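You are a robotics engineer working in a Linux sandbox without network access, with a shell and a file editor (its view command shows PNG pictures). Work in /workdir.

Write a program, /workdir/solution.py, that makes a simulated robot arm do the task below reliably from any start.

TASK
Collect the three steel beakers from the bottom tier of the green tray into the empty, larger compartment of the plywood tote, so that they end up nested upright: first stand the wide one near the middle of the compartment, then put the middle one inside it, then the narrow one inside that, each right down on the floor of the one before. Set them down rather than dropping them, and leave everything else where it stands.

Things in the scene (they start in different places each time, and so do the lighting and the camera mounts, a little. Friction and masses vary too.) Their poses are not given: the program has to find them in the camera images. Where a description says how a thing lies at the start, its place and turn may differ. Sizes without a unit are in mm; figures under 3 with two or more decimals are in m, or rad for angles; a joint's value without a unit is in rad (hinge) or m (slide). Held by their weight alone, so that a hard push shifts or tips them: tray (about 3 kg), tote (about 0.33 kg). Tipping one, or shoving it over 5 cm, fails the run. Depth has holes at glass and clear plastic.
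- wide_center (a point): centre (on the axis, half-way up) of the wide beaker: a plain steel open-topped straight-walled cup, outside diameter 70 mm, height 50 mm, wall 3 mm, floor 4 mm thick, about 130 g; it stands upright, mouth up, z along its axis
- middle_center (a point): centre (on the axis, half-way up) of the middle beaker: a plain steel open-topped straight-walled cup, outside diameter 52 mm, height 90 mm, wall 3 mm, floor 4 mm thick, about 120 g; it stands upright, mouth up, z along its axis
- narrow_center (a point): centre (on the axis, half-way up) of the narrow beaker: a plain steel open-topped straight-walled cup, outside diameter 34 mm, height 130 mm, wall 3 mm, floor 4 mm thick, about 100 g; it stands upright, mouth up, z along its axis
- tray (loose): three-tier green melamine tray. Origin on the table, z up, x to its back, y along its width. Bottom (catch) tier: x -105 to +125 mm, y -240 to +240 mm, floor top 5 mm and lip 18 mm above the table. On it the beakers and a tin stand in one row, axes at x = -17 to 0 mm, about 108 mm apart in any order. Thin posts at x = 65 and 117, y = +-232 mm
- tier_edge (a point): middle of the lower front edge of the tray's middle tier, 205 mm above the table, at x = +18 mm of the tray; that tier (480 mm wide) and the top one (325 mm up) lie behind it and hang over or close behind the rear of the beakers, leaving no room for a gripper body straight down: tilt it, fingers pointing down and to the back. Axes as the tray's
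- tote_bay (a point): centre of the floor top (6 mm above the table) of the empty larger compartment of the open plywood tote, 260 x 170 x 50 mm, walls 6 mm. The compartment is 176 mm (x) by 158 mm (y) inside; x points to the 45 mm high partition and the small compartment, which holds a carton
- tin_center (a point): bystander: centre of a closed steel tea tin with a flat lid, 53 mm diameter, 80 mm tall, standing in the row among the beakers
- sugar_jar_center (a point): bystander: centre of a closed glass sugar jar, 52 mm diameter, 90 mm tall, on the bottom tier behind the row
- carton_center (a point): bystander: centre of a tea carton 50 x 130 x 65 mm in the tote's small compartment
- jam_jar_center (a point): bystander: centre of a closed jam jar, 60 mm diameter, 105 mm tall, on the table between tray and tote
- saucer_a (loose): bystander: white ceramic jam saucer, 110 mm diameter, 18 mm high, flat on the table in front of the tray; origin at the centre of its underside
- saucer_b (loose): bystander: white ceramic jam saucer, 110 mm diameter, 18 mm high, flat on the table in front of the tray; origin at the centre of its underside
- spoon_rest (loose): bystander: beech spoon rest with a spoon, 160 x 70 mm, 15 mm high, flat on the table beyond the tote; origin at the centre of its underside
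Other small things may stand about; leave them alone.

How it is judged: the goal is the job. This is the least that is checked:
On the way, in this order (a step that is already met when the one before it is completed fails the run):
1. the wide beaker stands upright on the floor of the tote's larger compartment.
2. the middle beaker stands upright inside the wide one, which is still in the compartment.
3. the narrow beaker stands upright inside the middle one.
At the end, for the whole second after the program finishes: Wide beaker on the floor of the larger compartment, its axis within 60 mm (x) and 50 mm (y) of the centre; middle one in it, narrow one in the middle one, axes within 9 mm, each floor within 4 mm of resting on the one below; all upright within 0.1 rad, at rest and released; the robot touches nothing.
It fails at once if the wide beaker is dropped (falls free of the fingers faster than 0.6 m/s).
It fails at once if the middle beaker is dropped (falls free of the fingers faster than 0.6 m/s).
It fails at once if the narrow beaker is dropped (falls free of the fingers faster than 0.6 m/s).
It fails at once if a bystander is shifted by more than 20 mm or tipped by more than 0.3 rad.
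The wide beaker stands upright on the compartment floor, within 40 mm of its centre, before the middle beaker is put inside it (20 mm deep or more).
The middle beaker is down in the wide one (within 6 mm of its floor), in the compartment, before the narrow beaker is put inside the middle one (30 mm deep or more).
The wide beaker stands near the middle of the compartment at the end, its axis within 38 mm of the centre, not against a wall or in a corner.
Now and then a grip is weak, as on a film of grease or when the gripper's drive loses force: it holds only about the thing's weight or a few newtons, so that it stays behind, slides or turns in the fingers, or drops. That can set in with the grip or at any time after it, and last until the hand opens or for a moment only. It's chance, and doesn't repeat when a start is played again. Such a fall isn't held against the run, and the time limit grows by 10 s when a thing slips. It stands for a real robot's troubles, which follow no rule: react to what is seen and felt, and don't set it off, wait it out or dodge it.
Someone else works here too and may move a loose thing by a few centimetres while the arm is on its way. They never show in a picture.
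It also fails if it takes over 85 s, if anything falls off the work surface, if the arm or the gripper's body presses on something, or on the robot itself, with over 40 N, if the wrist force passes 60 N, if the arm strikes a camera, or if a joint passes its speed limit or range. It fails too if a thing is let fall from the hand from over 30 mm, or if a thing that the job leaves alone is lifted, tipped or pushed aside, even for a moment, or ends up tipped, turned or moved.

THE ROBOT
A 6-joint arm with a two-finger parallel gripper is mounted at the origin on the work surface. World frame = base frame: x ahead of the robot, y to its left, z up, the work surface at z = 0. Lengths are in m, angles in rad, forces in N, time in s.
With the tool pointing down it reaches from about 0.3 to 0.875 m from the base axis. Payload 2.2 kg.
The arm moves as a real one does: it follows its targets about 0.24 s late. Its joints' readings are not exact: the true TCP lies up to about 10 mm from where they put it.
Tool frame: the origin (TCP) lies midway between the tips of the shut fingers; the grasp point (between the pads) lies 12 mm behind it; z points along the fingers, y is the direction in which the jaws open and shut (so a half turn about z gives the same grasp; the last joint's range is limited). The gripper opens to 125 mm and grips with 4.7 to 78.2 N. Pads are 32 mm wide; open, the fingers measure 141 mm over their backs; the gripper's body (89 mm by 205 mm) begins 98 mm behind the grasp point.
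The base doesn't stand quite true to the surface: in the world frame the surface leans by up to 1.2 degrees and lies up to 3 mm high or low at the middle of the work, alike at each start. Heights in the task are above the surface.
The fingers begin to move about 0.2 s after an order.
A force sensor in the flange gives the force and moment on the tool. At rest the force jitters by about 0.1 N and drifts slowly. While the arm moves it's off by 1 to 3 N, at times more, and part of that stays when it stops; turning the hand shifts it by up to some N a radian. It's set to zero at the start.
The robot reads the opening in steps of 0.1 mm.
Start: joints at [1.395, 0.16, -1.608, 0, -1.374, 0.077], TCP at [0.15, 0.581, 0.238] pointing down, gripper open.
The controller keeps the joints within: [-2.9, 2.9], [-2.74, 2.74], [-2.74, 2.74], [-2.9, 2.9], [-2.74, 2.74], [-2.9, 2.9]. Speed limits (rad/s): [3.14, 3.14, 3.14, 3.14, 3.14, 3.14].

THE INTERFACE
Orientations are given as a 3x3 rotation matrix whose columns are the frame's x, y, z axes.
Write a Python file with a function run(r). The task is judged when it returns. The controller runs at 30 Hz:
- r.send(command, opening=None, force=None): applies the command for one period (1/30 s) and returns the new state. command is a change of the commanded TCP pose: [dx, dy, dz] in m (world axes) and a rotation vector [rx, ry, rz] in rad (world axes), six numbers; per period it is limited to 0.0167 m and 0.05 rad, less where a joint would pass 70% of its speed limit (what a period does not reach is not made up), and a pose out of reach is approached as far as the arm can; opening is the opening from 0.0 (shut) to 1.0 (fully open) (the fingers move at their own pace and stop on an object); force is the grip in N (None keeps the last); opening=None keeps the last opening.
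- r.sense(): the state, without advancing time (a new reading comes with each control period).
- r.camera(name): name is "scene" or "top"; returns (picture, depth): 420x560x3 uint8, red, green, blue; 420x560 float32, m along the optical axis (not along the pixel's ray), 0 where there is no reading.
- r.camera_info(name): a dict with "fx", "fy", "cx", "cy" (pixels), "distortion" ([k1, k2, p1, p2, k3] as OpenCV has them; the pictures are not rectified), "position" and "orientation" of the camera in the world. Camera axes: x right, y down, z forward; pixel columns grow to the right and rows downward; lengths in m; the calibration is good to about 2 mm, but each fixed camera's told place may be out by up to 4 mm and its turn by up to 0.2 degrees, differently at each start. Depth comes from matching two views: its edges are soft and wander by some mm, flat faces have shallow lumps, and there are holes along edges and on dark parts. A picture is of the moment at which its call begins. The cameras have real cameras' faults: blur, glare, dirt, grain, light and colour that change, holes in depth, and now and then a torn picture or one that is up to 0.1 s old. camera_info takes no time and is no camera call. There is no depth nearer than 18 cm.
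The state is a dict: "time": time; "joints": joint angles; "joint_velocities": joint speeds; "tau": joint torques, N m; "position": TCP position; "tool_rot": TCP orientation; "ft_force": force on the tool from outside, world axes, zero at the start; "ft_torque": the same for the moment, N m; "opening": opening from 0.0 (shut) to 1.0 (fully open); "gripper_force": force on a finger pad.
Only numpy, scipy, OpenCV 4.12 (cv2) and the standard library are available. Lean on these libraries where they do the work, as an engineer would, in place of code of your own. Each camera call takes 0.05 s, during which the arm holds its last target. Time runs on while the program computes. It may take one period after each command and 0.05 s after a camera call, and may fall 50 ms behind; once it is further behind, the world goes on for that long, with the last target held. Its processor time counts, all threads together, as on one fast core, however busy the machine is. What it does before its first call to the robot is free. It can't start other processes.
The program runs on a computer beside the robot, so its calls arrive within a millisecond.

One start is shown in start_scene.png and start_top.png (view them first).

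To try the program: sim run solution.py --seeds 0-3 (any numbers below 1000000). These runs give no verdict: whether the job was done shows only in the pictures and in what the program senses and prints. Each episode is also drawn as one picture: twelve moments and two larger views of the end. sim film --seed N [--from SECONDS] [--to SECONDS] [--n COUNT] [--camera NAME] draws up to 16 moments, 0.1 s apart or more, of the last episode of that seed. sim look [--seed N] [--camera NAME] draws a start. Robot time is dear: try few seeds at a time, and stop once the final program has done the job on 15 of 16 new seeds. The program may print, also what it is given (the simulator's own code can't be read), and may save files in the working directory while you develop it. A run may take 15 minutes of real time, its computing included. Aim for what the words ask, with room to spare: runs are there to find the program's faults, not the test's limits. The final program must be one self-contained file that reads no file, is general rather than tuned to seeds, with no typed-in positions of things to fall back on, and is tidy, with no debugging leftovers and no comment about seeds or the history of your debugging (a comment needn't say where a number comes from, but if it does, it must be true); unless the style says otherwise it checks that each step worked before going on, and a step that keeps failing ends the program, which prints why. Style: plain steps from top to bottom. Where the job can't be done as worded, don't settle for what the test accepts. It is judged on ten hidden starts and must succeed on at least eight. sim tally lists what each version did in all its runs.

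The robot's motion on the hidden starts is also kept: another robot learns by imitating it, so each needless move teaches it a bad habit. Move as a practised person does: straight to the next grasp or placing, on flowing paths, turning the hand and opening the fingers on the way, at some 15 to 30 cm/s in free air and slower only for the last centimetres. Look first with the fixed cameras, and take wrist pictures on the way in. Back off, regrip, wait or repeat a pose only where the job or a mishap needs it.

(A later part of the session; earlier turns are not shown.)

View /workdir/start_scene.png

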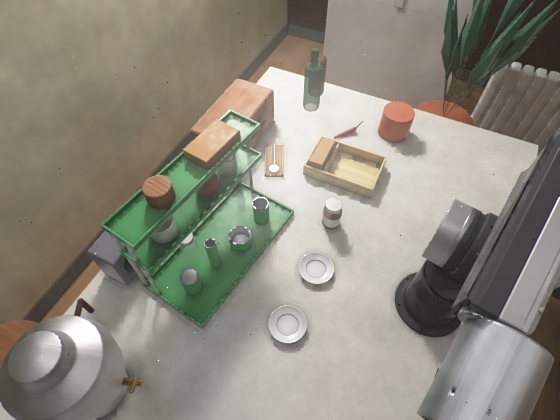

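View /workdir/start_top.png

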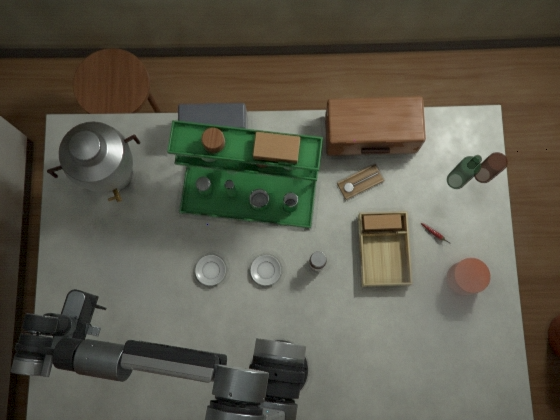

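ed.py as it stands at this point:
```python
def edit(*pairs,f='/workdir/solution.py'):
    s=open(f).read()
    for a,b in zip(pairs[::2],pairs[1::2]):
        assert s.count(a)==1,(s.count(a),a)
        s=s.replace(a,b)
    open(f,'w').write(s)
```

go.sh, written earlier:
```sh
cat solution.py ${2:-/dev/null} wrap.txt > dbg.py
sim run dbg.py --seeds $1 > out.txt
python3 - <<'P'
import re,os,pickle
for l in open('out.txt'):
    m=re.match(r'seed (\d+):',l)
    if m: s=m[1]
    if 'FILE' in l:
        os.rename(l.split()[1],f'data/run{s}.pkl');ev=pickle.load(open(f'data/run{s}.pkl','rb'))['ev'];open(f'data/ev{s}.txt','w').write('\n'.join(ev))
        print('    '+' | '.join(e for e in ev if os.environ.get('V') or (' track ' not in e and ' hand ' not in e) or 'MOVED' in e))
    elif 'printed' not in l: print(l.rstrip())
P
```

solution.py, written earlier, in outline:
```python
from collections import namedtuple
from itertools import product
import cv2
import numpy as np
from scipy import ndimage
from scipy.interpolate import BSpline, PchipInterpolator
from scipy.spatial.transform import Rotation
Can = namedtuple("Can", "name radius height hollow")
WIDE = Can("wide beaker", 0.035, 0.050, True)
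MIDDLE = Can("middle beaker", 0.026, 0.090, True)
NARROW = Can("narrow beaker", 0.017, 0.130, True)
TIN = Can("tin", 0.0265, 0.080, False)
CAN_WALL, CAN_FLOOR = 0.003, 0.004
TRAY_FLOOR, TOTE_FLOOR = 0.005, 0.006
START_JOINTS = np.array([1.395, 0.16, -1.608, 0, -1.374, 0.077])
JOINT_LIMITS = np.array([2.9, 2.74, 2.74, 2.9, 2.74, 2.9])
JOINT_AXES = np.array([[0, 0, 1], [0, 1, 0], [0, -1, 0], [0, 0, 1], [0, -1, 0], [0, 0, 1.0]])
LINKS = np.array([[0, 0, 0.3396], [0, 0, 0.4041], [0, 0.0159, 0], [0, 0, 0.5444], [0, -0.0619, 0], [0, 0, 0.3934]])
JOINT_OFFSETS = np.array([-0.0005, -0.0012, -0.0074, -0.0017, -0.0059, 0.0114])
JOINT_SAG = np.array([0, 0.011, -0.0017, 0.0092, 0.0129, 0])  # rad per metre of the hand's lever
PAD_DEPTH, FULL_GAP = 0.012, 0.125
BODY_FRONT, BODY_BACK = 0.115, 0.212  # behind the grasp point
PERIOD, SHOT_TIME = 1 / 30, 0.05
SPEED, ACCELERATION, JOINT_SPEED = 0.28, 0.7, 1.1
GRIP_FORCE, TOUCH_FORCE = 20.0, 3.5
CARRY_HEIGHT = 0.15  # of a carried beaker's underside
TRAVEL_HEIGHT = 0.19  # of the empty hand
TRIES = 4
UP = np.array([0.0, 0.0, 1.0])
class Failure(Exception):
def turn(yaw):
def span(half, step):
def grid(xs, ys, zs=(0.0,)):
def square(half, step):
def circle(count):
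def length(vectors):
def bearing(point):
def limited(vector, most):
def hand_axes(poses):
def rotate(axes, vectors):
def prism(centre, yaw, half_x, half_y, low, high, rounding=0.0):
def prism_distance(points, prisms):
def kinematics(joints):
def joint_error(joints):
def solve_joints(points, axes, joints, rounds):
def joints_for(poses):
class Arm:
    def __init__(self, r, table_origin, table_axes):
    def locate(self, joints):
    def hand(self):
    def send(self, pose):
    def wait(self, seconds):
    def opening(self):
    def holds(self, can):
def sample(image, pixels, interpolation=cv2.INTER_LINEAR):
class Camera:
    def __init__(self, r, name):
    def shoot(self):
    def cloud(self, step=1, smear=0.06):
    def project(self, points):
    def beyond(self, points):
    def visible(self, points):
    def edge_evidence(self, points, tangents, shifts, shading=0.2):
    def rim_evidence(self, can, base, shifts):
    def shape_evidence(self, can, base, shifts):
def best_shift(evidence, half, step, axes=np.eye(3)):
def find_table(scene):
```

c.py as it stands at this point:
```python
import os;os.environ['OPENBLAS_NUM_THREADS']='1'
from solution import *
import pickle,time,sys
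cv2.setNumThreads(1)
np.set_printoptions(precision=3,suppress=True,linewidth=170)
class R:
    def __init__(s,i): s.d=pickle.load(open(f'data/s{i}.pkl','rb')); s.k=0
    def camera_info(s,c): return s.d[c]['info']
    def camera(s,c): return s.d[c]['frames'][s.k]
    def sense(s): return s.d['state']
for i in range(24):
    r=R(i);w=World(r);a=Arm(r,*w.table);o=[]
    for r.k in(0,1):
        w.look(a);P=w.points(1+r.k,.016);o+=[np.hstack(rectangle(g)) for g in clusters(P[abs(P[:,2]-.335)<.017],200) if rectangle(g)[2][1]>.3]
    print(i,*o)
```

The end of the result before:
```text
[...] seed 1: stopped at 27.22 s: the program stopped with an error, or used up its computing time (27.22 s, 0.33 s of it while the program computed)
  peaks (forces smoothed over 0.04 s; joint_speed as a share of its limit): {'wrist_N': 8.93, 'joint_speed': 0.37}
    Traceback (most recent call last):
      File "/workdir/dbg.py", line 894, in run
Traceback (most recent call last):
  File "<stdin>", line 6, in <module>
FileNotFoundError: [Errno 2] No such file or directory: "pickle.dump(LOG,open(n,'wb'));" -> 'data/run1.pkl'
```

```bash
cd /workdir; cat out.txt; ls -la data | tail -40; df -h .; du -sh .
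```

```text
seed 0: ran (26.54 s, 0.46 s of it while the program computed)
  peaks (forces smoothed over 0.04 s; joint_speed as a share of its limit): {'wrist_N': 15.88, 'joint_speed': 0.36}
  printed:
    Stopped: rim.
    FILE data/r_964163.pkl
seed 1: stopped at 27.22 s: the program stopped with an error, or used up its computing time (27.22 s, 0.33 s of it while the program computed)
  peaks (forces smoothed over 0.04 s; joint_speed as a share of its limit): {'wrist_N': 8.93, 'joint_speed': 0.37}
  printed:
    Traceback (most recent call last):
      File "/workdir/dbg.py", line 894, in run
        n='data/r_%d.pkl'%int(abs(LOG['info']['top']['position'][0])*1e7); pickle.dump(LOG,open(n,'wb')); print('FILE',n)
                                                                           ~~~~~~~~~~~^^^^^^^^^^^^^^^^^^
    OSError: [Errno 27] File too large
seed 2: stopped at 28.91 s: the program stopped with an error, or used up its computing time (28.91 s, 0.29 s of it while the program computed)
  peaks (forces smoothed over 0.04 s; joint_speed as a share of its limit): {'wrist_N': 16.41, 'joint_speed': 0.34}
  printed:
    Traceback (most recent call last):
      File "/workdir/dbg.py", line 894, in run
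        n='data/r_%d.pkl'%int(abs(LOG['info']['top']['position'][0])*1e7); pickle.dump(LOG,open(n,'wb')); print('FILE',n)
                                                                           ~~~~~~~~~~~^^^^^^^^^^^^^^^^^^
    OSError: [Errno 27] File too large
seed 3: stopped at 30.48 s: the program stopped with an error, or used up its computing time (30.48 s, 0.37 s of it while the program computed)
  peaks (forces smoothed over 0.04 s; joint_speed as a share of its limit): {'wrist_N': 16.34, 'joint_speed': 0.38}
  printed:
    Traceback (most recent call last):
      File "/workdir/dbg.py", line 894, in run
        n='data/r_%d.pkl'%int(abs(LOG['info']['top']['position'][0])*1e7); pickle.dump(LOG,open(n,'wb')); print('FILE',n)
                                                                           ~~~~~~~~~~~^^^^^^^^^^^^^^^^^^
    OSError: [Errno 27] File too large
seed 0 drawn, picture: /workdir/pics/film_35_0.png
seed 1 drawn, picture: /workdir/pics/film_35_1.png
seed 2 drawn, picture: /workdir/pics/film_35_2.png
seed 3 drawn, picture: /workdir/pics/film_35_3.png
4 run
total 725644
drwxr-xr-x 2 agent agent     4096 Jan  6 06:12 .
drwxr-xr-x 4 agent agent     4096 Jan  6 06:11 ..
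-rw-r--r-- 1 agent agent 39973962 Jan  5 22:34 cal10.pkl
-rw-r--r-- 1 agent agent 39973962 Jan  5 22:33 cal2.pkl
-rw-r--r-- 1 agent agent 39973962 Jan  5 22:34 cal20.pkl
-rw-r--r-- 1 agent agent 39973962 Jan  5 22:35 cal3.pkl
-rw-r--r-- 1 agent agent      927 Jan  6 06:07 calx.pkl
-rw-r--r-- 1 agent agent     1988 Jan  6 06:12 ev0.txt
-rw-r--r-- 1 agent agent 39811977 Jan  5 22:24 p0.pkl
-rw-r--r-- 1 agent agent 39811977 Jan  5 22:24 p1.pkl
-rw-r--r-- 1 agent agent 39811977 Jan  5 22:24 p2.pkl
-rw-r--r-- 1 agent agent 67108864 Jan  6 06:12 r_1044146.pkl
-rw-r--r-- 1 agent agent 67108864 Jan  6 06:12 r_814611.pkl
-rw-r--r-- 1 agent agent 67108864 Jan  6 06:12 r_911473.pkl
-rw-r--r-- 1 agent agent 64673822 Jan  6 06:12 run0.pkl
-rw-r--r-- 1 agent agent 13173469 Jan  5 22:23 s0.pkl
-rw-r--r-- 1 agent agent 13173469 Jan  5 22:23 s1.pkl
-rw-r--r-- 1 agent agent  6587485 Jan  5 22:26 s10.pkl
-rw-r--r-- 1 agent agent  6587485 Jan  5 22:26 s11.pkl
-rw-r--r-- 1 agent agent  6587485 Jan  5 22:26 s12.pkl
-rw-r--r-- 1 agent agent  6587485 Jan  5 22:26 s13.pkl
-rw-r--r-- 1 agent agent  6587485 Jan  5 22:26 s14.pkl
-rw-r--r-- 1 agent agent  6587485 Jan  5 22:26 s15.pkl
-rw-r--r-- 1 agent agent  6587485 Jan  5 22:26 s16.pkl
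-rw-r--r-- 1 agent agent  6587485 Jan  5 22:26 s17.pkl
-rw-r--r-- 1 agent agent  6587485 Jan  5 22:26 s18.pkl
-rw-r--r-- 1 agent agent  6587485 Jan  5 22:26 s19.pkl
-rw-r--r-- 1 agent agent 13173469 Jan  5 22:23 s2.pkl
-rw-r--r-- 1 agent agent  6587485 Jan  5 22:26 s20.pkl
-rw-r--r-- 1 agent agent  6587485 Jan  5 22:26 s21.pkl
-rw-r--r-- 1 agent agent  6587485 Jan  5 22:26 s22.pkl
-rw-r--r-- 1 agent agent  6587485 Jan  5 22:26 s23.pkl
-rw-r--r-- 1 agent agent 13173469 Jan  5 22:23 s3.pkl
-rw-r--r-- 1 agent agent 13173469 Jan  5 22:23 s4.pkl
-rw-r--r-- 1 agent agent 13173469 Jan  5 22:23 s5.pkl
-rw-r--r-- 1 agent agent  6587485 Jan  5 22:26 s6.pkl
-rw-r--r-- 1 agent agent  6587485 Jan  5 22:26 s7.pkl
-rw-r--r-- 1 agent agent  6587485 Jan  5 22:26 s8.pkl
-rw-r--r-- 1 agent agent  6587485 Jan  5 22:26 s9.pkl
Filesystem      Size  Used Avail Use% Mounted on
/dev/vda        252G  3.1G   79G   4% /
743M	.
```

```bash
cd /workdir; rm data/r_*; python3 - <<'E'
from ed import edit
edit("    finally:\n","    finally:\n        LOG['frames']=[(n,s,(f[0][60:370,90:470].copy(),np.uint16(f[1][60:370,90:470].clip(0,6)*1e4)),b,o) for n,s,f,b,o in LOG['frames'][:3]+LOG['frames'][3:][-100:]]\n",f='wrap.txt')
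edit("if 'FILE' in l","if l.strip().startswith('FILE')",f='go.sh')
E
cat > lg.py <<'E'
import os;os.environ['OPENBLAS_NUM_THREADS']='1'
from solution import *
import pickle,time,sys
np.set_printoptions(precision=1,suppress=True,linewidth=190)
CANS={c.name:c for c in(WIDE,MIDDLE,NARROW,TIN)}
class Log:
    def __init__(s,i):
        s.d=pickle.load(open(f'data/run{i}.pkl','rb'));s.F=s.d['frames'];s.k=0;s.w=World(s);s.a=Arm(s,*s.w.table)
        for c in s.w.cameras:c.position,c.axes=s.d['cams'][c.name]
        s.w.tray,s.w.tote=s.d['tray'],s.d['tote']
    def camera_info(s,c): return s.d['info'][c]
    def sense(s): return s.F[s.k][1]
    def camera(s,c):
        n,_,(a,b),_,_=s.F[s.k];assert n==c
        if b.dtype!=np.uint16: return a,b
        A=np.zeros((420,560,3),np.uint8);B=np.zeros((420,560),np.float32);A[60:370,90:470]=a;B[60:370,90:470]=b/1e4;return A,B
    def looks(s):
        for k in range(1,len(s.F)-1):
            if s.F[k][0]=='scene' and s.F[k+1][0]=='top':
                s.a.offset=s.F[k][4]+np.zeros(3)
                for j,c in enumerate(s.w.cameras): s.k=k+j;s.w.shoot(s.a,c)
                s.w.bases={CANS[n]:b for n,b in s.F[k][3].items()};yield s.F[k][1]['time']
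def crop(c,ctr,curves,w=24,k=5,t=''):
    u=np.round(c.project(ctr)[0]);M=np.array([[k,0,-(u[0]-w)*k],[0,k,-(u[1]-w)*k]],float)
    a=cv2.warpAffine(np.ascontiguousarray(c.picture[...,::-1]),M,(2*w*k,2*w*k),flags=cv2.INTER_CUBIC).clip(0,255).astype(np.uint8)
    if len(curves):
        for q in c.project(curves)[0]: cv2.circle(a,tuple(np.round((q-u+w)*k).astype(int)),1,(0,0,255),-1)
    cv2.putText(a,t,(2,14),0,.5,(255,0,255),1);return a
def rims(w): return np.vstack([b+UP*c.height+circle(12)*c.radius for c,b in w.bases.items()]+[np.zeros((0,3))])
def sheet(ims,n,f='o.png'):
    ims=ims+[ims[0]*0]*(-len(ims)%n);cv2.imwrite(f,np.vstack([np.hstack(ims[k:k+n]) for k in range(0,len(ims),n)]))
E
cat > c.py <<'E'
from lg import *
L=Log(0);w=L.w;ims=[];B={}
for t in L.looks():
    if t>9:
        for c in w.cameras: ims.append(crop(c,w.tote[0]+UP*.06,rims(w),t='%.1f'%t))
        can=WIDE if t<17 else MIDDLE;b=B.setdefault(can,w.bases[can]);o=[]
        for c in w.cameras: s,e=best_shift(lambda s:c.rim_evidence(can,b,s),.009,.0005);o+=[s[:2]*1e3,'%.2f'%e]
        s,e=best_shift(lambda s:w.scene.shape_evidence(can,b,s),.009,.001);print('%.1f'%t,*o,s[:2]*1e3,'%.2f'%e)
sheet(ims,8)
for s,c in zip(L.d['states'],L.d['cmd']):
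    t=s['time']
    if 4.1<t<5.1 or 7.5<t<9 or 24.8<t<25.6:
        q=s['joints'];p=L.a.locate(q+joint_error(q))[0]+L.a.offset;print('%.2f'%t,c[:3]*1e3,(p-c[:3])*1e3,s['ft_force'],s['ft_torque']*100,'%.1f %.1f'%(s['opening']*125,s['gripper_force']))
E
python3 c.py
```

View /workdir/o.png

View /workdir/pics/film_35_2.png

```text
10.2 [-1.   2.5] 0.41 [ 0.5 -3. ] 0.35 [-1.  1.] 0.52
10.8 [-1.  -3.5] 0.53 [ 1. -1.] 0.54 [-1.  2.] 0.81
11.3 [-1.5 -5.5] 0.69 [ 0.5 -1. ] 0.60 [ 4. -2.] 1.38
12.1 [-1.5  5. ] 0.58 [ 0.5 -1. ] 0.60 [ 5. -1.] 1.02
13.4 [-1.5 -4.5] 0.57 [ 1. -1.] 0.54 [-4. -7.] 0.96
14.1 [-3. -4.] 0.42 [9. 9.] 0.04 [3. 1.] 1.19
18.8 [-0.5  7.5] 0.18 [ 1.5 -2.5] 0.55 [-9.  0.] -0.00
19.4 [0. 7.] 0.70 [ 1.5 -2.5] 0.54 [-2. -2.] 1.00
19.9 [-3.5  5.5] 0.56 [ 1.5 -2.5] 0.54 [-3.  1.] 1.12
20.7 [-3.5  5.5] 0.66 [ 1.5 -2.5] 0.55 [1. 0.] 1.20
23.1 [-9. -9.] 0.00 [ 1.5 -2.5] 0.55 [-9. -9.] -0.00
23.8 [-4.5  5.5] 0.45 [1.5 0. ] 0.13 [-3.  1.] 0.74
4.13 [553.5  29.7  37. ] [-6.1 -2.1  7.9] [ 5.1 -6.1  3.5] [-30.   53.4 -15.9] 96.0 0.0
4.17 [553.5  29.7  37. ] [-4.8 -1.7  6.3] [ 4.6 -5.1  3.2] [-27.4  54.3 -13.6] 96.0 0.0
4.20 [553.5  29.7  37. ] [-3.7 -1.4  4.9] [ 5.1 -5.   3.6] [-29.5  53.6 -14.2] 96.0 0.0
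4.23 [553.5  29.7  37. ] [-2.9 -1.   3.8] [ 5.2 -5.4  3.4] [-28.9  52.9 -15.7] 96.0 0.0
4.27 [553.5  29.7  37. ] [-2.2 -0.7  2.9] [ 5.1 -5.2  3.3] [-28.6  54.8 -15. ] 96.0 0.0
4.30 [553.5  29.7  37. ] [-1.7 -0.4  2.2] [ 5.  -5.   3.3] [-29.3  54.8 -14.6] 96.0 0.0
4.33 [553.5  29.7  37. ] [-1.2 -0.2  1.8] [ 4.4 -5.   3.2] [-28.8  55.8 -14.1] 96.0 0.0
4.37 [553.5  29.7  37. ] [-0.7  0.1  1.5] [ 4.3 -4.9  3. ] [-29.2  57.  -14.8] 96.0 0.0
4.40 [553.5  29.7  37. ] [-0.4  0.3  1.3] [ 4.1 -4.9  3.4] [-28.8  55.6 -14.5] 96.0 0.0
4.43 [553.5  29.7  37. ] [-0.1  0.4  1.1] [ 4.4 -4.7  3.4] [-27.8  55.  -13. ] 92.9 0.0
4.47 [553.5  29.7  37. ] [0.  0.5 1. ] [ 4.5 -4.9  3. ] [-28.8  54.6 -14.9] 86.6 0.0
4.50 [553.5  29.7  37. ] [0.2 0.6 0.9] [ 4.8 -5.   3.7] [-28.1  54.7 -14.2] 79.0 0.0
4.53 [553.5  29.7  37. ] [0.2 0.6 0.8] [ 4.2 -7.9  3.7] [-85.1  56.8 -46.8] 70.5 0.9
4.57 [553.5  29.7  37. ] [0.4 0.7 0.8] [ 4.2 -5.3  4.1] [-44.5  57.4 -14.5] 69.1 20.0
4.70 [553.2  29.7  37.6] [1.1 0.9 0.1] [ 3.3 -4.9  6. ] [-36.1  50.2 -16.3] 69.1 20.0
4.73 [552.5  29.5  38.9] [ 1.9  1.  -1.2] [ 3.5 -5.3  6.2] [-35.4  48.2 -15.1] 69.1 20.0
4.77 [551.4  29.3  40.9] [ 3.   1.3 -3.2] [ 3.3 -5.2  6.1] [-34.6  46.4 -14.7] 69.1 20.0
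4.80 [550.1  29.   43.4] [ 4.3  1.5 -5.6] [ 4.  -4.9  5.6] [-35.6  44.8 -15.3] 69.1 20.0
4.83 [548.6  28.7  46.3] [ 5.9  1.8 -8.5] [ 5.1 -5.1  3.4] [-34.8  44.9 -14.4] 69.1 20.0
4.87 [546.9  28.3  49.5] [  7.1   2.2 -11.7] [ 5.3 -5.4  1.5] [-35.   68.1 -16.8] 69.1 20.0
4.90 [545.1  28.   52.8] [  7.9   2.5 -14.7] [ 5.  -5.1  0.6] [-36.1  80.7 -15.8] 69.1 20.0
4.93 [543.1  27.6  56.5] [  8.9   3.  -17.4] [ 5.2 -4.2  0.6] [-31.7  80.5 -13.7] 69.1 20.0
4.97 [540.4  27.   61.6] [ 10.7   3.5 -20.7] [ 5.1 -4.7  1. ] [-31.8  77.5 -14.2] 69.1 20.0
5.00 [537.2  26.3  67.6] [ 13.    4.  -24.5] [ 5.2 -5.1  0.9] [-34.9  75.1 -15.1] 69.1 20.0
5.03 [533.9  25.6  73.7] [ 15.    4.5 -28. ] [ 5.8 -5.1  0.8] [-33.8  70.8 -16. ] 69.1 20.0
5.07 [530.4  24.9  80.3] [ 17.1   5.  -31.6] [ 5.6 -5.3  0.2] [-34.3  70.8 -16. ] 69.1 20.0
7.53 [ 350.4 -360.1   75.5] [ 1.6  1.9 28.5] [ 5.2 -7.6  1.6] [  3.7  71.2 -19.4] 69.1 20.0
7.57 [ 350.4 -360.1   72.9] [ 1.5  1.9 26.6] [ 5.  -7.8  1.6] [  4.7  73.5 -18.6] 69.1 20.0
7.60 [ 350.4 -360.1   70.6] [ 1.5  1.8 24.7] [ 5.1 -7.9  1.5] [  5.3  71.5 -18.6] 69.1 20.0
7.63 [ 350.4 -360.1   68.8] [ 1.5  1.7 22.6] [ 4.8 -7.9  1.8] [  4.6  70.4 -17.8] 69.1 20.0
7.67 [ 350.4 -360.1   66.8] [ 1.5  1.5 20.9] [ 4.8 -7.8  1.1] [  2.9  70.7 -18.1] 69.1 20.0
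7.70 [ 350.4 -360.1   64.8] [ 1.5  1.3 19.5] [ 5.  -8.   1.4] [  2.6  70.8 -18.7] 69.1 20.0
7.73 [ 350.4 -360.1   62.8] [ 1.4  1.2 18.3] [ 4.9 -7.4  1.9] [  3.8  70.9 -19.1] 69.1 20.0
7.77 [ 350.4 -360.1   60.8] [ 1.3  1.2 17.3] [ 5.  -7.8  1.8] [  4.6  71.5 -18.6] 69.1 20.0
7.80 [ 350.4 -360.1   58.8] [ 1.2  1.1 16.6] [ 5.2 -7.6  2. ] [  3.1  71.8 -19.1] 69.1 20.0
7.83 [ 350.4 -360.1   56.8] [ 1.1  1.  16.1] [ 4.9 -7.8  2.5] [  3.3  69.8 -19.2] 69.1 20.0
7.87 [ 350.4 -360.1   54.8] [ 1.1  0.9 15.7] [ 5.2 -8.   2.5] [  3.1  69.3 -19.4] 69.1 20.0
7.90 [ 350.4 -360.1   52.8] [ 1.1  0.7 15.5] [ 4.9 -7.5  2.3] [  2.1  69.1 -18.5] 69.1 20.0
7.93 [ 350.4 -360.1   50.8] [ 1.   0.7 15.3] [ 5.2 -7.5  2.1] [  2.1  69.8 -19.3] 69.1 20.0
7.97 [ 350.4 -360.1   48.9] [ 1.   0.6 14.9] [ 4.7 -8.3  2.3] [  1.9  69.4 -20.6] 69.1 20.0
8.00 [ 350.4 -360.1   47.2] [ 1.   0.6 14.4] [ 4.6 -8.   2.4] [  3.3  68.8 -18.7] 69.1 20.0
8.03 [ 350.4 -360.1   45.7] [ 0.9  0.6 13.8] [ 4.9 -8.3  2.1] [  2.7  68.5 -19.5] 69.1 20.0
8.07 [ 350.4 -360.1   44.3] [ 0.9  0.6 13.1] [ 4.7 -7.8  2.3] [  2.9  69.8 -20. ] 69.1 20.0
8.10 [ 350.4 -360.1   43.1] [ 0.8  0.7 12.2] [ 5.4 -7.5  2.5] [  3.7  69.3 -18.8] 69.1 20.0
8.13 [ 350.4 -360.1   42. ] [ 0.7  0.7 11.3] [ 5.  -8.3  1.7] [  2.6  70.6 -19.8] 69.1 20.0
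8.17 [ 350.4 -360.1   41. ] [ 0.7  0.8 10.4] [ 4.5 -8.1  2.1] [  2.4  71.3 -19.9] 69.1 20.0
8.20 [ 350.4 -360.1   40.1] [0.6 0.9 9.5] [ 4.8 -8.1  2.2] [  2.8  70.3 -19.2] 69.1 20.0
8.23 [ 350.4 -360.1   39.3] [0.5 0.9 8.7] [ 4.8 -8.2  2.6] [  2.9  71.5 -19.2] 69.1 20.0
8.27 [ 350.4 -360.1   38.6] [0.5 0.9 7.9] [ 4.8 -7.8  2.1] [  2.   71.  -18.8] 69.1 20.0
8.30 [ 350.4 -360.1   37.9] [0.5 0.9 7.2] [ 5.2 -8.1  2.1] [  2.3  70.8 -19.6] 69.1 20.0
8.33 [ 350.4 -360.1   37.3] [0.5 0.9 6.6] [ 5.  -9.   2.5] [  2.6  69.3 -19.5] 69.1 20.0
8.37 [ 350.4 -360.1   36.6] [0.5 0.9 6.2] [ 4.9 -8.7  1.9] [  1.   70.  -19.5] 69.1 20.0
8.40 [ 350.4 -360.1   35.9] [0.5 0.9 5.9] [ 4.7 -8.3  2.3] [  2.3  70.6 -18.8] 69.1 20.0
8.43 [ 350.4 -360.1   35.3] [0.5 0.8 5.6] [ 4.5 -8.5  2.3] [  2.   69.9 -19.8] 69.1 20.0
8.47 [ 350.4 -360.1   34.6] [0.5 0.8 5.4] [ 4.7 -8.2  2.3] [  1.9  70.  -19.2] 69.1 20.0
8.50 [ 350.4 -360.1   33.9] [0.6 0.8 5.3] [-0.3 -4.9 14. ] [ 2.9  5.3 -9. ] 69.1 20.0
8.53 [ 350.4 -360.1   39.3] [1.  0.1 0. ] [ 3.6 -7.3  6.9] [ 8.9 35.6 -9.7] 69.1 20.0
8.57 [ 350.4 -360.1   39.3] [ 1.6 -0.4 -0. ] [ 3.  -5.  13.5] [ 37.2 -22.8   7.1] 69.1 20.0
8.60 [ 350.4 -360.1   39.3] [ 2.  -0.7 -0.1] [ 1.3 -4.5 20. ] [ 32.  -65.8   9.8] 69.1 20.0
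8.63 [ 350.4 -360.1   39.3] [ 2.  -0.8 -0. ] [ 1.9 -4.9 18.1] [ 28.7 -65.3   8.7] 69.1 20.0
8.67 [ 350.4 -360.1   39.3] [ 2.  -0.8 -0. ] [ 2.8 -6.2 16. ] [ 15.4 -59.9   0.8] 69.1 20.0
8.70 [ 350.4 -360.1   39.3] [ 2.  -0.8 -0. ] [ 5.1 -6.9 12. ] [  7.9 -55.8   0.2] 69.1 20.0
8.73 [ 350.4 -360.1   39.3] [ 2.  -0.8  0. ] [ 6.8 -8.   8.5] [ -8.6 -42.6 -15.2] 69.1 20.0
8.77 [ 350.4 -360.1   39.3] [ 1.4 -0.5 -0.3] [ 5.5 -8.3  3.9] [ -5.7  48.3 -18.7] 72.3 0.0
8.80 [ 350.4 -360.1   39.3] [ 0.6  0.1 -1. ] [ 4.4 -8.1  2.8] [ -2.   62.9 -20.4] 78.4 0.0
8.83 [ 350.4 -360.1   39.3] [ 0.4  0.5 -1.1] [ 4.4 -7.4  2.9] [  4.9  58.1 -15.5] 84.3 0.0
8.87 [ 350.2 -360.1   39.9] [ 0.7  0.3 -1.4] [ 4.8 -7.7  3.3] [ -0.2  50.3 -17.4] 87.1 0.0
8.90 [ 349.8 -359.9   41.4] [ 1.3 -0.2 -2.5] [ 4.9 -8.4  3.6] [ -6.7  48.2 -20.3] 88.5 0.0
8.93 [ 349.1 -359.7   43.6] [ 1.9 -0.5 -4.5] [ 4.6 -8.6  3.7] [ -8.6  48.3 -21.4] 89.3 0.0
8.97 [ 348.4 -359.5   46.3] [ 2.4 -0.3 -7.3] [ 4.7 -8.7  3.6] [ -5.   50.9 -19.5] 89.7 0.0
24.83 [ 355.5 -359.4  214.8] [ 0.2  0.6 14.2] [ 4.9 -7.8  2.9] [ -1.2  60.1 -19.1] 33.5 20.0
24.87 [ 355.5 -359.4  212.8] [ 0.2  0.6 14.2] [ 4.7 -8.   2.8] [  0.2  61.1 -18.8] 33.5 20.0
24.90 [ 355.5 -359.4  210.8] [ 0.1  0.6 14.1] [ 4.8 -8.   3.1] [ -0.1  60.4 -19.2] 33.5 20.0
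24.93 [ 355.5 -359.4  208.8] [ 0.1  0.5 14.1] [ 4.9 -7.4  2.8] [  0.5  59.6 -18.6] 33.5 20.0
24.97 [ 355.5 -359.4  206.8] [ 0.1  0.5 14.1] [ 4.8 -7.8  3.2] [ -1.5  59.8 -19.9] 33.5 20.0
25.00 [ 355.5 -359.4  204.8] [ 0.1  0.5 14.1] [ 4.8 -8.2  2.9] [ -1.   58.8 -19.4] 33.5 20.0
25.03 [ 355.5 -359.4  202.8] [ 0.1  0.5 14. ] [ 5.2 -7.9  2.6] [ -1.6  59.4 -19.5] 33.5 20.0
25.07 [ 355.5 -359.4  200.8] [ 0.1  0.5 14. ] [ 5.3 -7.7  3. ] [ -0.6  59.9 -19.6] 33.5 20.0
25.10 [ 355.5 -359.4  198.8] [ 0.3  0.3 14.2] [-0.6 -5.2 13.6] [ 17.1 -61.4  -0.8] 33.5 20.0
25.13 [ 355.5 -359.4  213.1] [ 1.6 -0.8  0.3] [ 3.6 -7.  12.3] [ 28.8 -16.3  -1.2] 33.5 20.0
```

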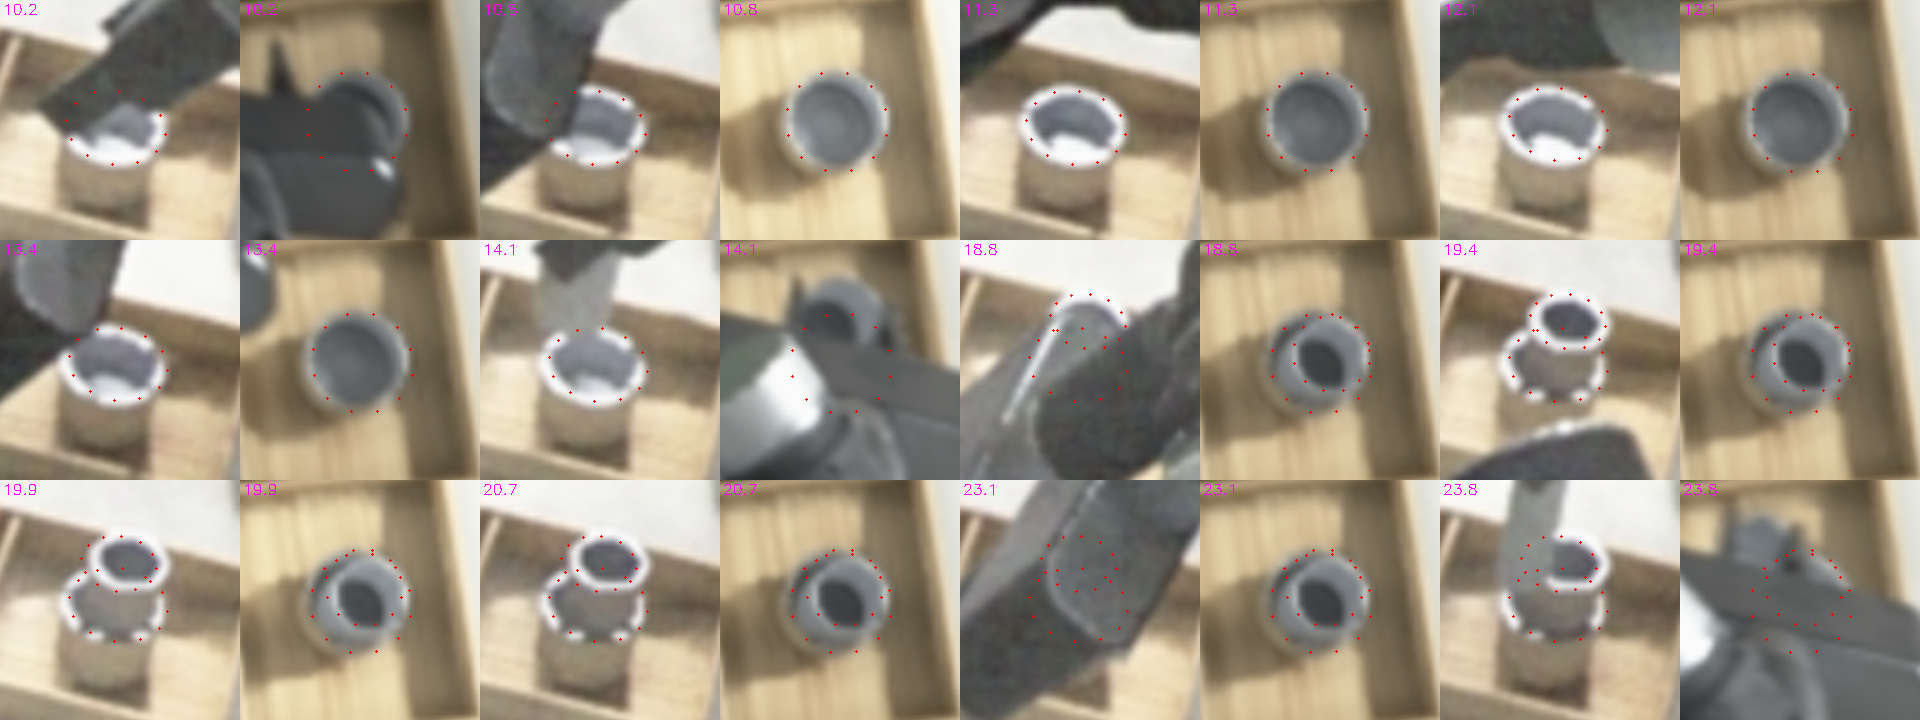

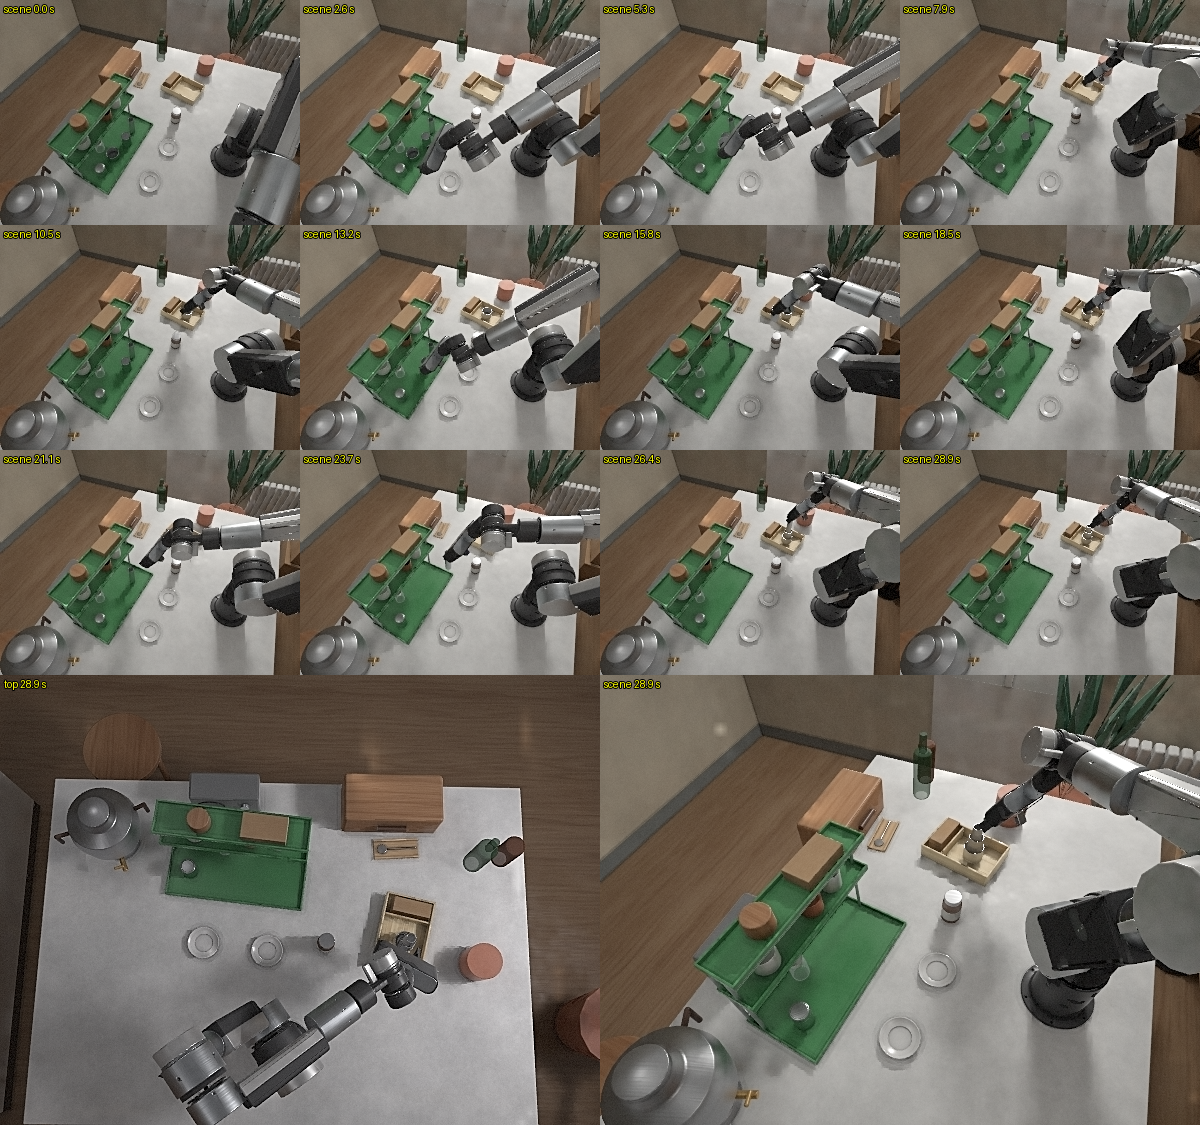

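```bash
cd /workdir; cat tc.py > c.py; cat >> c.py <<'E'
from lg import Log
np.set_printoptions(precision=2)
def sym(c,can,base,shifts,sh,rad,sat=.2):
    ring=circle(24);pts=(base+UP*can.height+ring[None]*(can.radius+np.array(rad)[:,None,None]*1e-3))
    px,dist=c.project(pts.reshape(-1,3));m=pts.mean((0,1));mv=np.float32(px+(c.project(m+shifts)[0]-c.project(m)[0])[:,None])
    I=np.log(sample(c.picture,mv)+20).reshape(len(shifts),len(rad),24,3);st=np.diff(I,axis=1);st-=(1-sh)*st.mean(-1,keepdims=True)
    st/=length(st)[...,None]+sat
    return length(length(st.mean(2)))*4
V={'old':lambda c,k,b,s:c.rim_evidence(k,b,s)}
for sh in(.2,.5):
  for nm,rad in(('a',[-7,-3.5,0,3.5]),('b',[-7.5,-4.5,-1.5,1.5,4.5]),('c',[-6,-2,2])):
    V[f'sym{sh}{nm}']=lambda c,k,b,s,sh=sh,rad=rad:sym(c,k,b,s,sh,rad)
    V[f'sat{sh}{nm}']=lambda c,k,b,s,sh=sh,rad=rad:sym(c,k,b,s,sh,rad,.07)
    V[f'mix{sh}{nm}']=lambda c,k,b,s,sh=sh,rad=rad:sym(c,k,b,s,sh,rad)+.5*c.rim_evidence(k,b,s)
W=[]
for i in range(24):
    r=R(i);w=World(r);a=Arm(r,*w.table);w.look(a);w.survey();W.append(w)
L=Log(0);import copy;T=[];B={}
for t in L.looks():
    if t>9:
        can=WIDE if t<17 else MIDDLE;b=B.setdefault(can,L.w.bases[can])
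        if round(t,1) in(11.3,12.1,19.4,20.7):T.append(([copy.copy(c) for c in L.w.cameras],can,b))
def fit(f,c,k,b):
    s=best_shift(lambda s:f(c,k,b,s),.0075,.0015)[0];s2,e=best_shift(lambda u:f(c,k,b+s,u),.0012,.0003);return (s+s2)[:2]*1e3
for n,f in V.items():
    E=np.array([[fit(f,w.scene,k,b)-fit(f,w.top,k,b) for k,b in w.bases.items()] for w in W]);E-=E.mean(1,keepdims=True)
    on=[f(c,k,b,np.zeros((1,3)))[0] for w in W for c in w.cameras for k,b in w.bases.items()];off=np.concatenate([f(c,k,b,circle(8)*.02) for w in W for c in w.cameras for k,b in w.bases.items()])
    print(n,np.sqrt((E**2).sum(2).mean(0)),'max %.1f'%length(E).max(),np.percentile(on,[2,50]),np.percentile(off,[50,98]),np.hstack([fit(f,cs[0],k,b) for cs,k,b in T]).round(1))
E
python3 c.py
```

```text
old [1.99 1.81 2.43 1.41] max 5.1 [0.15 1.  ] [-0.38  0.06] [-1.5 -5.1 -1.2  5.1  0.3  7.5 -2.1  6. ]
sym0.2a [1.46 1.09 1.18 1.12] max 3.0 [1.08 2.13] [0.47 0.81] [ 2.4 -1.2  2.7 -1.2 -1.8  0.3 -1.2  0. ]
sat0.2a [1.54 1.25 1.21 1.16] max 3.0 [2.11 3.71] [0.96 1.64] [ 2.7 -0.9  2.7 -1.2 -1.5  0.  -1.2 -0.3]
mix0.2a [1.43 1.05 1.06 1.04] max 2.8 [1.24 2.65] [0.3  0.78] [ 2.7 -1.5  2.7 -1.5 -1.2  1.8 -1.2  0.9]
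sym0.2b [1.56 1.18 1.16 1.12] max 2.8 [1.09 2.21] [0.48 0.83] [ 2.7 -1.2  2.7 -1.2 -1.5  0.  -1.2 -0.3]
sat0.2b [1.54 1.32 1.2  1.23] max 3.0 [2.27 3.98] [1.01 1.7 ] [ 3.  -1.2  3.  -1.2 -1.2 -0.3 -1.2 -0.6]
mix0.2b [1.43 1.11 1.09 1.01] max 2.6 [1.23 2.71] [0.31 0.8 ] [ 2.7 -1.5  2.7 -1.5 -1.8  1.5 -1.5  0.6]
sym0.2c [1.5  1.62 1.14 1.35] max 4.7 [0.97 1.88] [0.42 0.73] [ 2.7 -1.2  2.7 -1.5 -1.2 -0.3 -1.2 -0.3]
sat0.2c [1.49 1.45 1.19 1.36] max 4.1 [1.86 3.21] [0.84 1.47] [ 2.7 -1.2  2.7 -1.2 -1.2 -0.3 -1.2 -0.3]
mix0.2c [1.37 1.36 1.08 1.26] max 3.6 [1.19 2.41] [0.24 0.7 ] [ 2.7 -1.8  2.7 -1.5 -1.5  1.2 -1.2  0.3]
sym0.5a [1.59 1.52 1.35 1.27] max 3.9 [1.63 2.53] [0.54 1.19] [ 2.7 -1.2  2.7 -1.2 -1.5  0.  -1.5 -0.3]
sat0.5a [1.75 2.08 1.46 1.48] max 5.1 [2.62 3.98] [1.01 2.11] [ 2.7 -1.2  3.  -1.2 -1.5 -0.3 -1.5 -0.6]
mix0.5a [1.45 1.27 1.29 1.21] max 3.2 [1.84 3.04] [0.35 1.11] [ 2.7 -1.2  2.7 -1.5 -1.2  0.9 -1.2  0.6]
sym0.5b [1.59 1.44 1.26 1.18] max 4.1 [1.68 2.67] [0.56 1.23] [ 3.  -1.2  3.  -1.2 -1.2 -0.6 -1.2 -0.6]
sat0.5b [1.67 1.73 1.47 1.26] max 4.5 [2.9 4.3] [1.08 2.24] [ 3.  -1.2  3.  -1.2 -1.2 -0.6 -1.2 -0.6]
mix0.5b [1.49 1.37 1.18 1.14] max 3.2 [1.87 3.2 ] [0.38 1.15] [ 3.  -1.2  3.  -1.2 -1.5  0.3 -1.2  0. ]
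sym0.5c [1.56 1.57 1.44 1.34] max 5.2 [1.31 2.21] [0.47 1.05] [ 2.7 -1.2  3.  -1.5 -1.2 -0.3 -1.2 -0.3]
sat0.5c [1.46 2.06 1.66 1.54] max 5.1 [2.04 3.34] [0.87 1.86] [ 3.  -0.9  3.3 -1.2 -1.2 -0.3 -1.2 -0.3]
mix0.5c [1.39 1.28 1.2  1.31] max 3.8 [1.62 2.74] [0.29 1.01] [ 2.7 -1.5  2.7 -1.5 -1.2  0.  -1.2  0. ]
```

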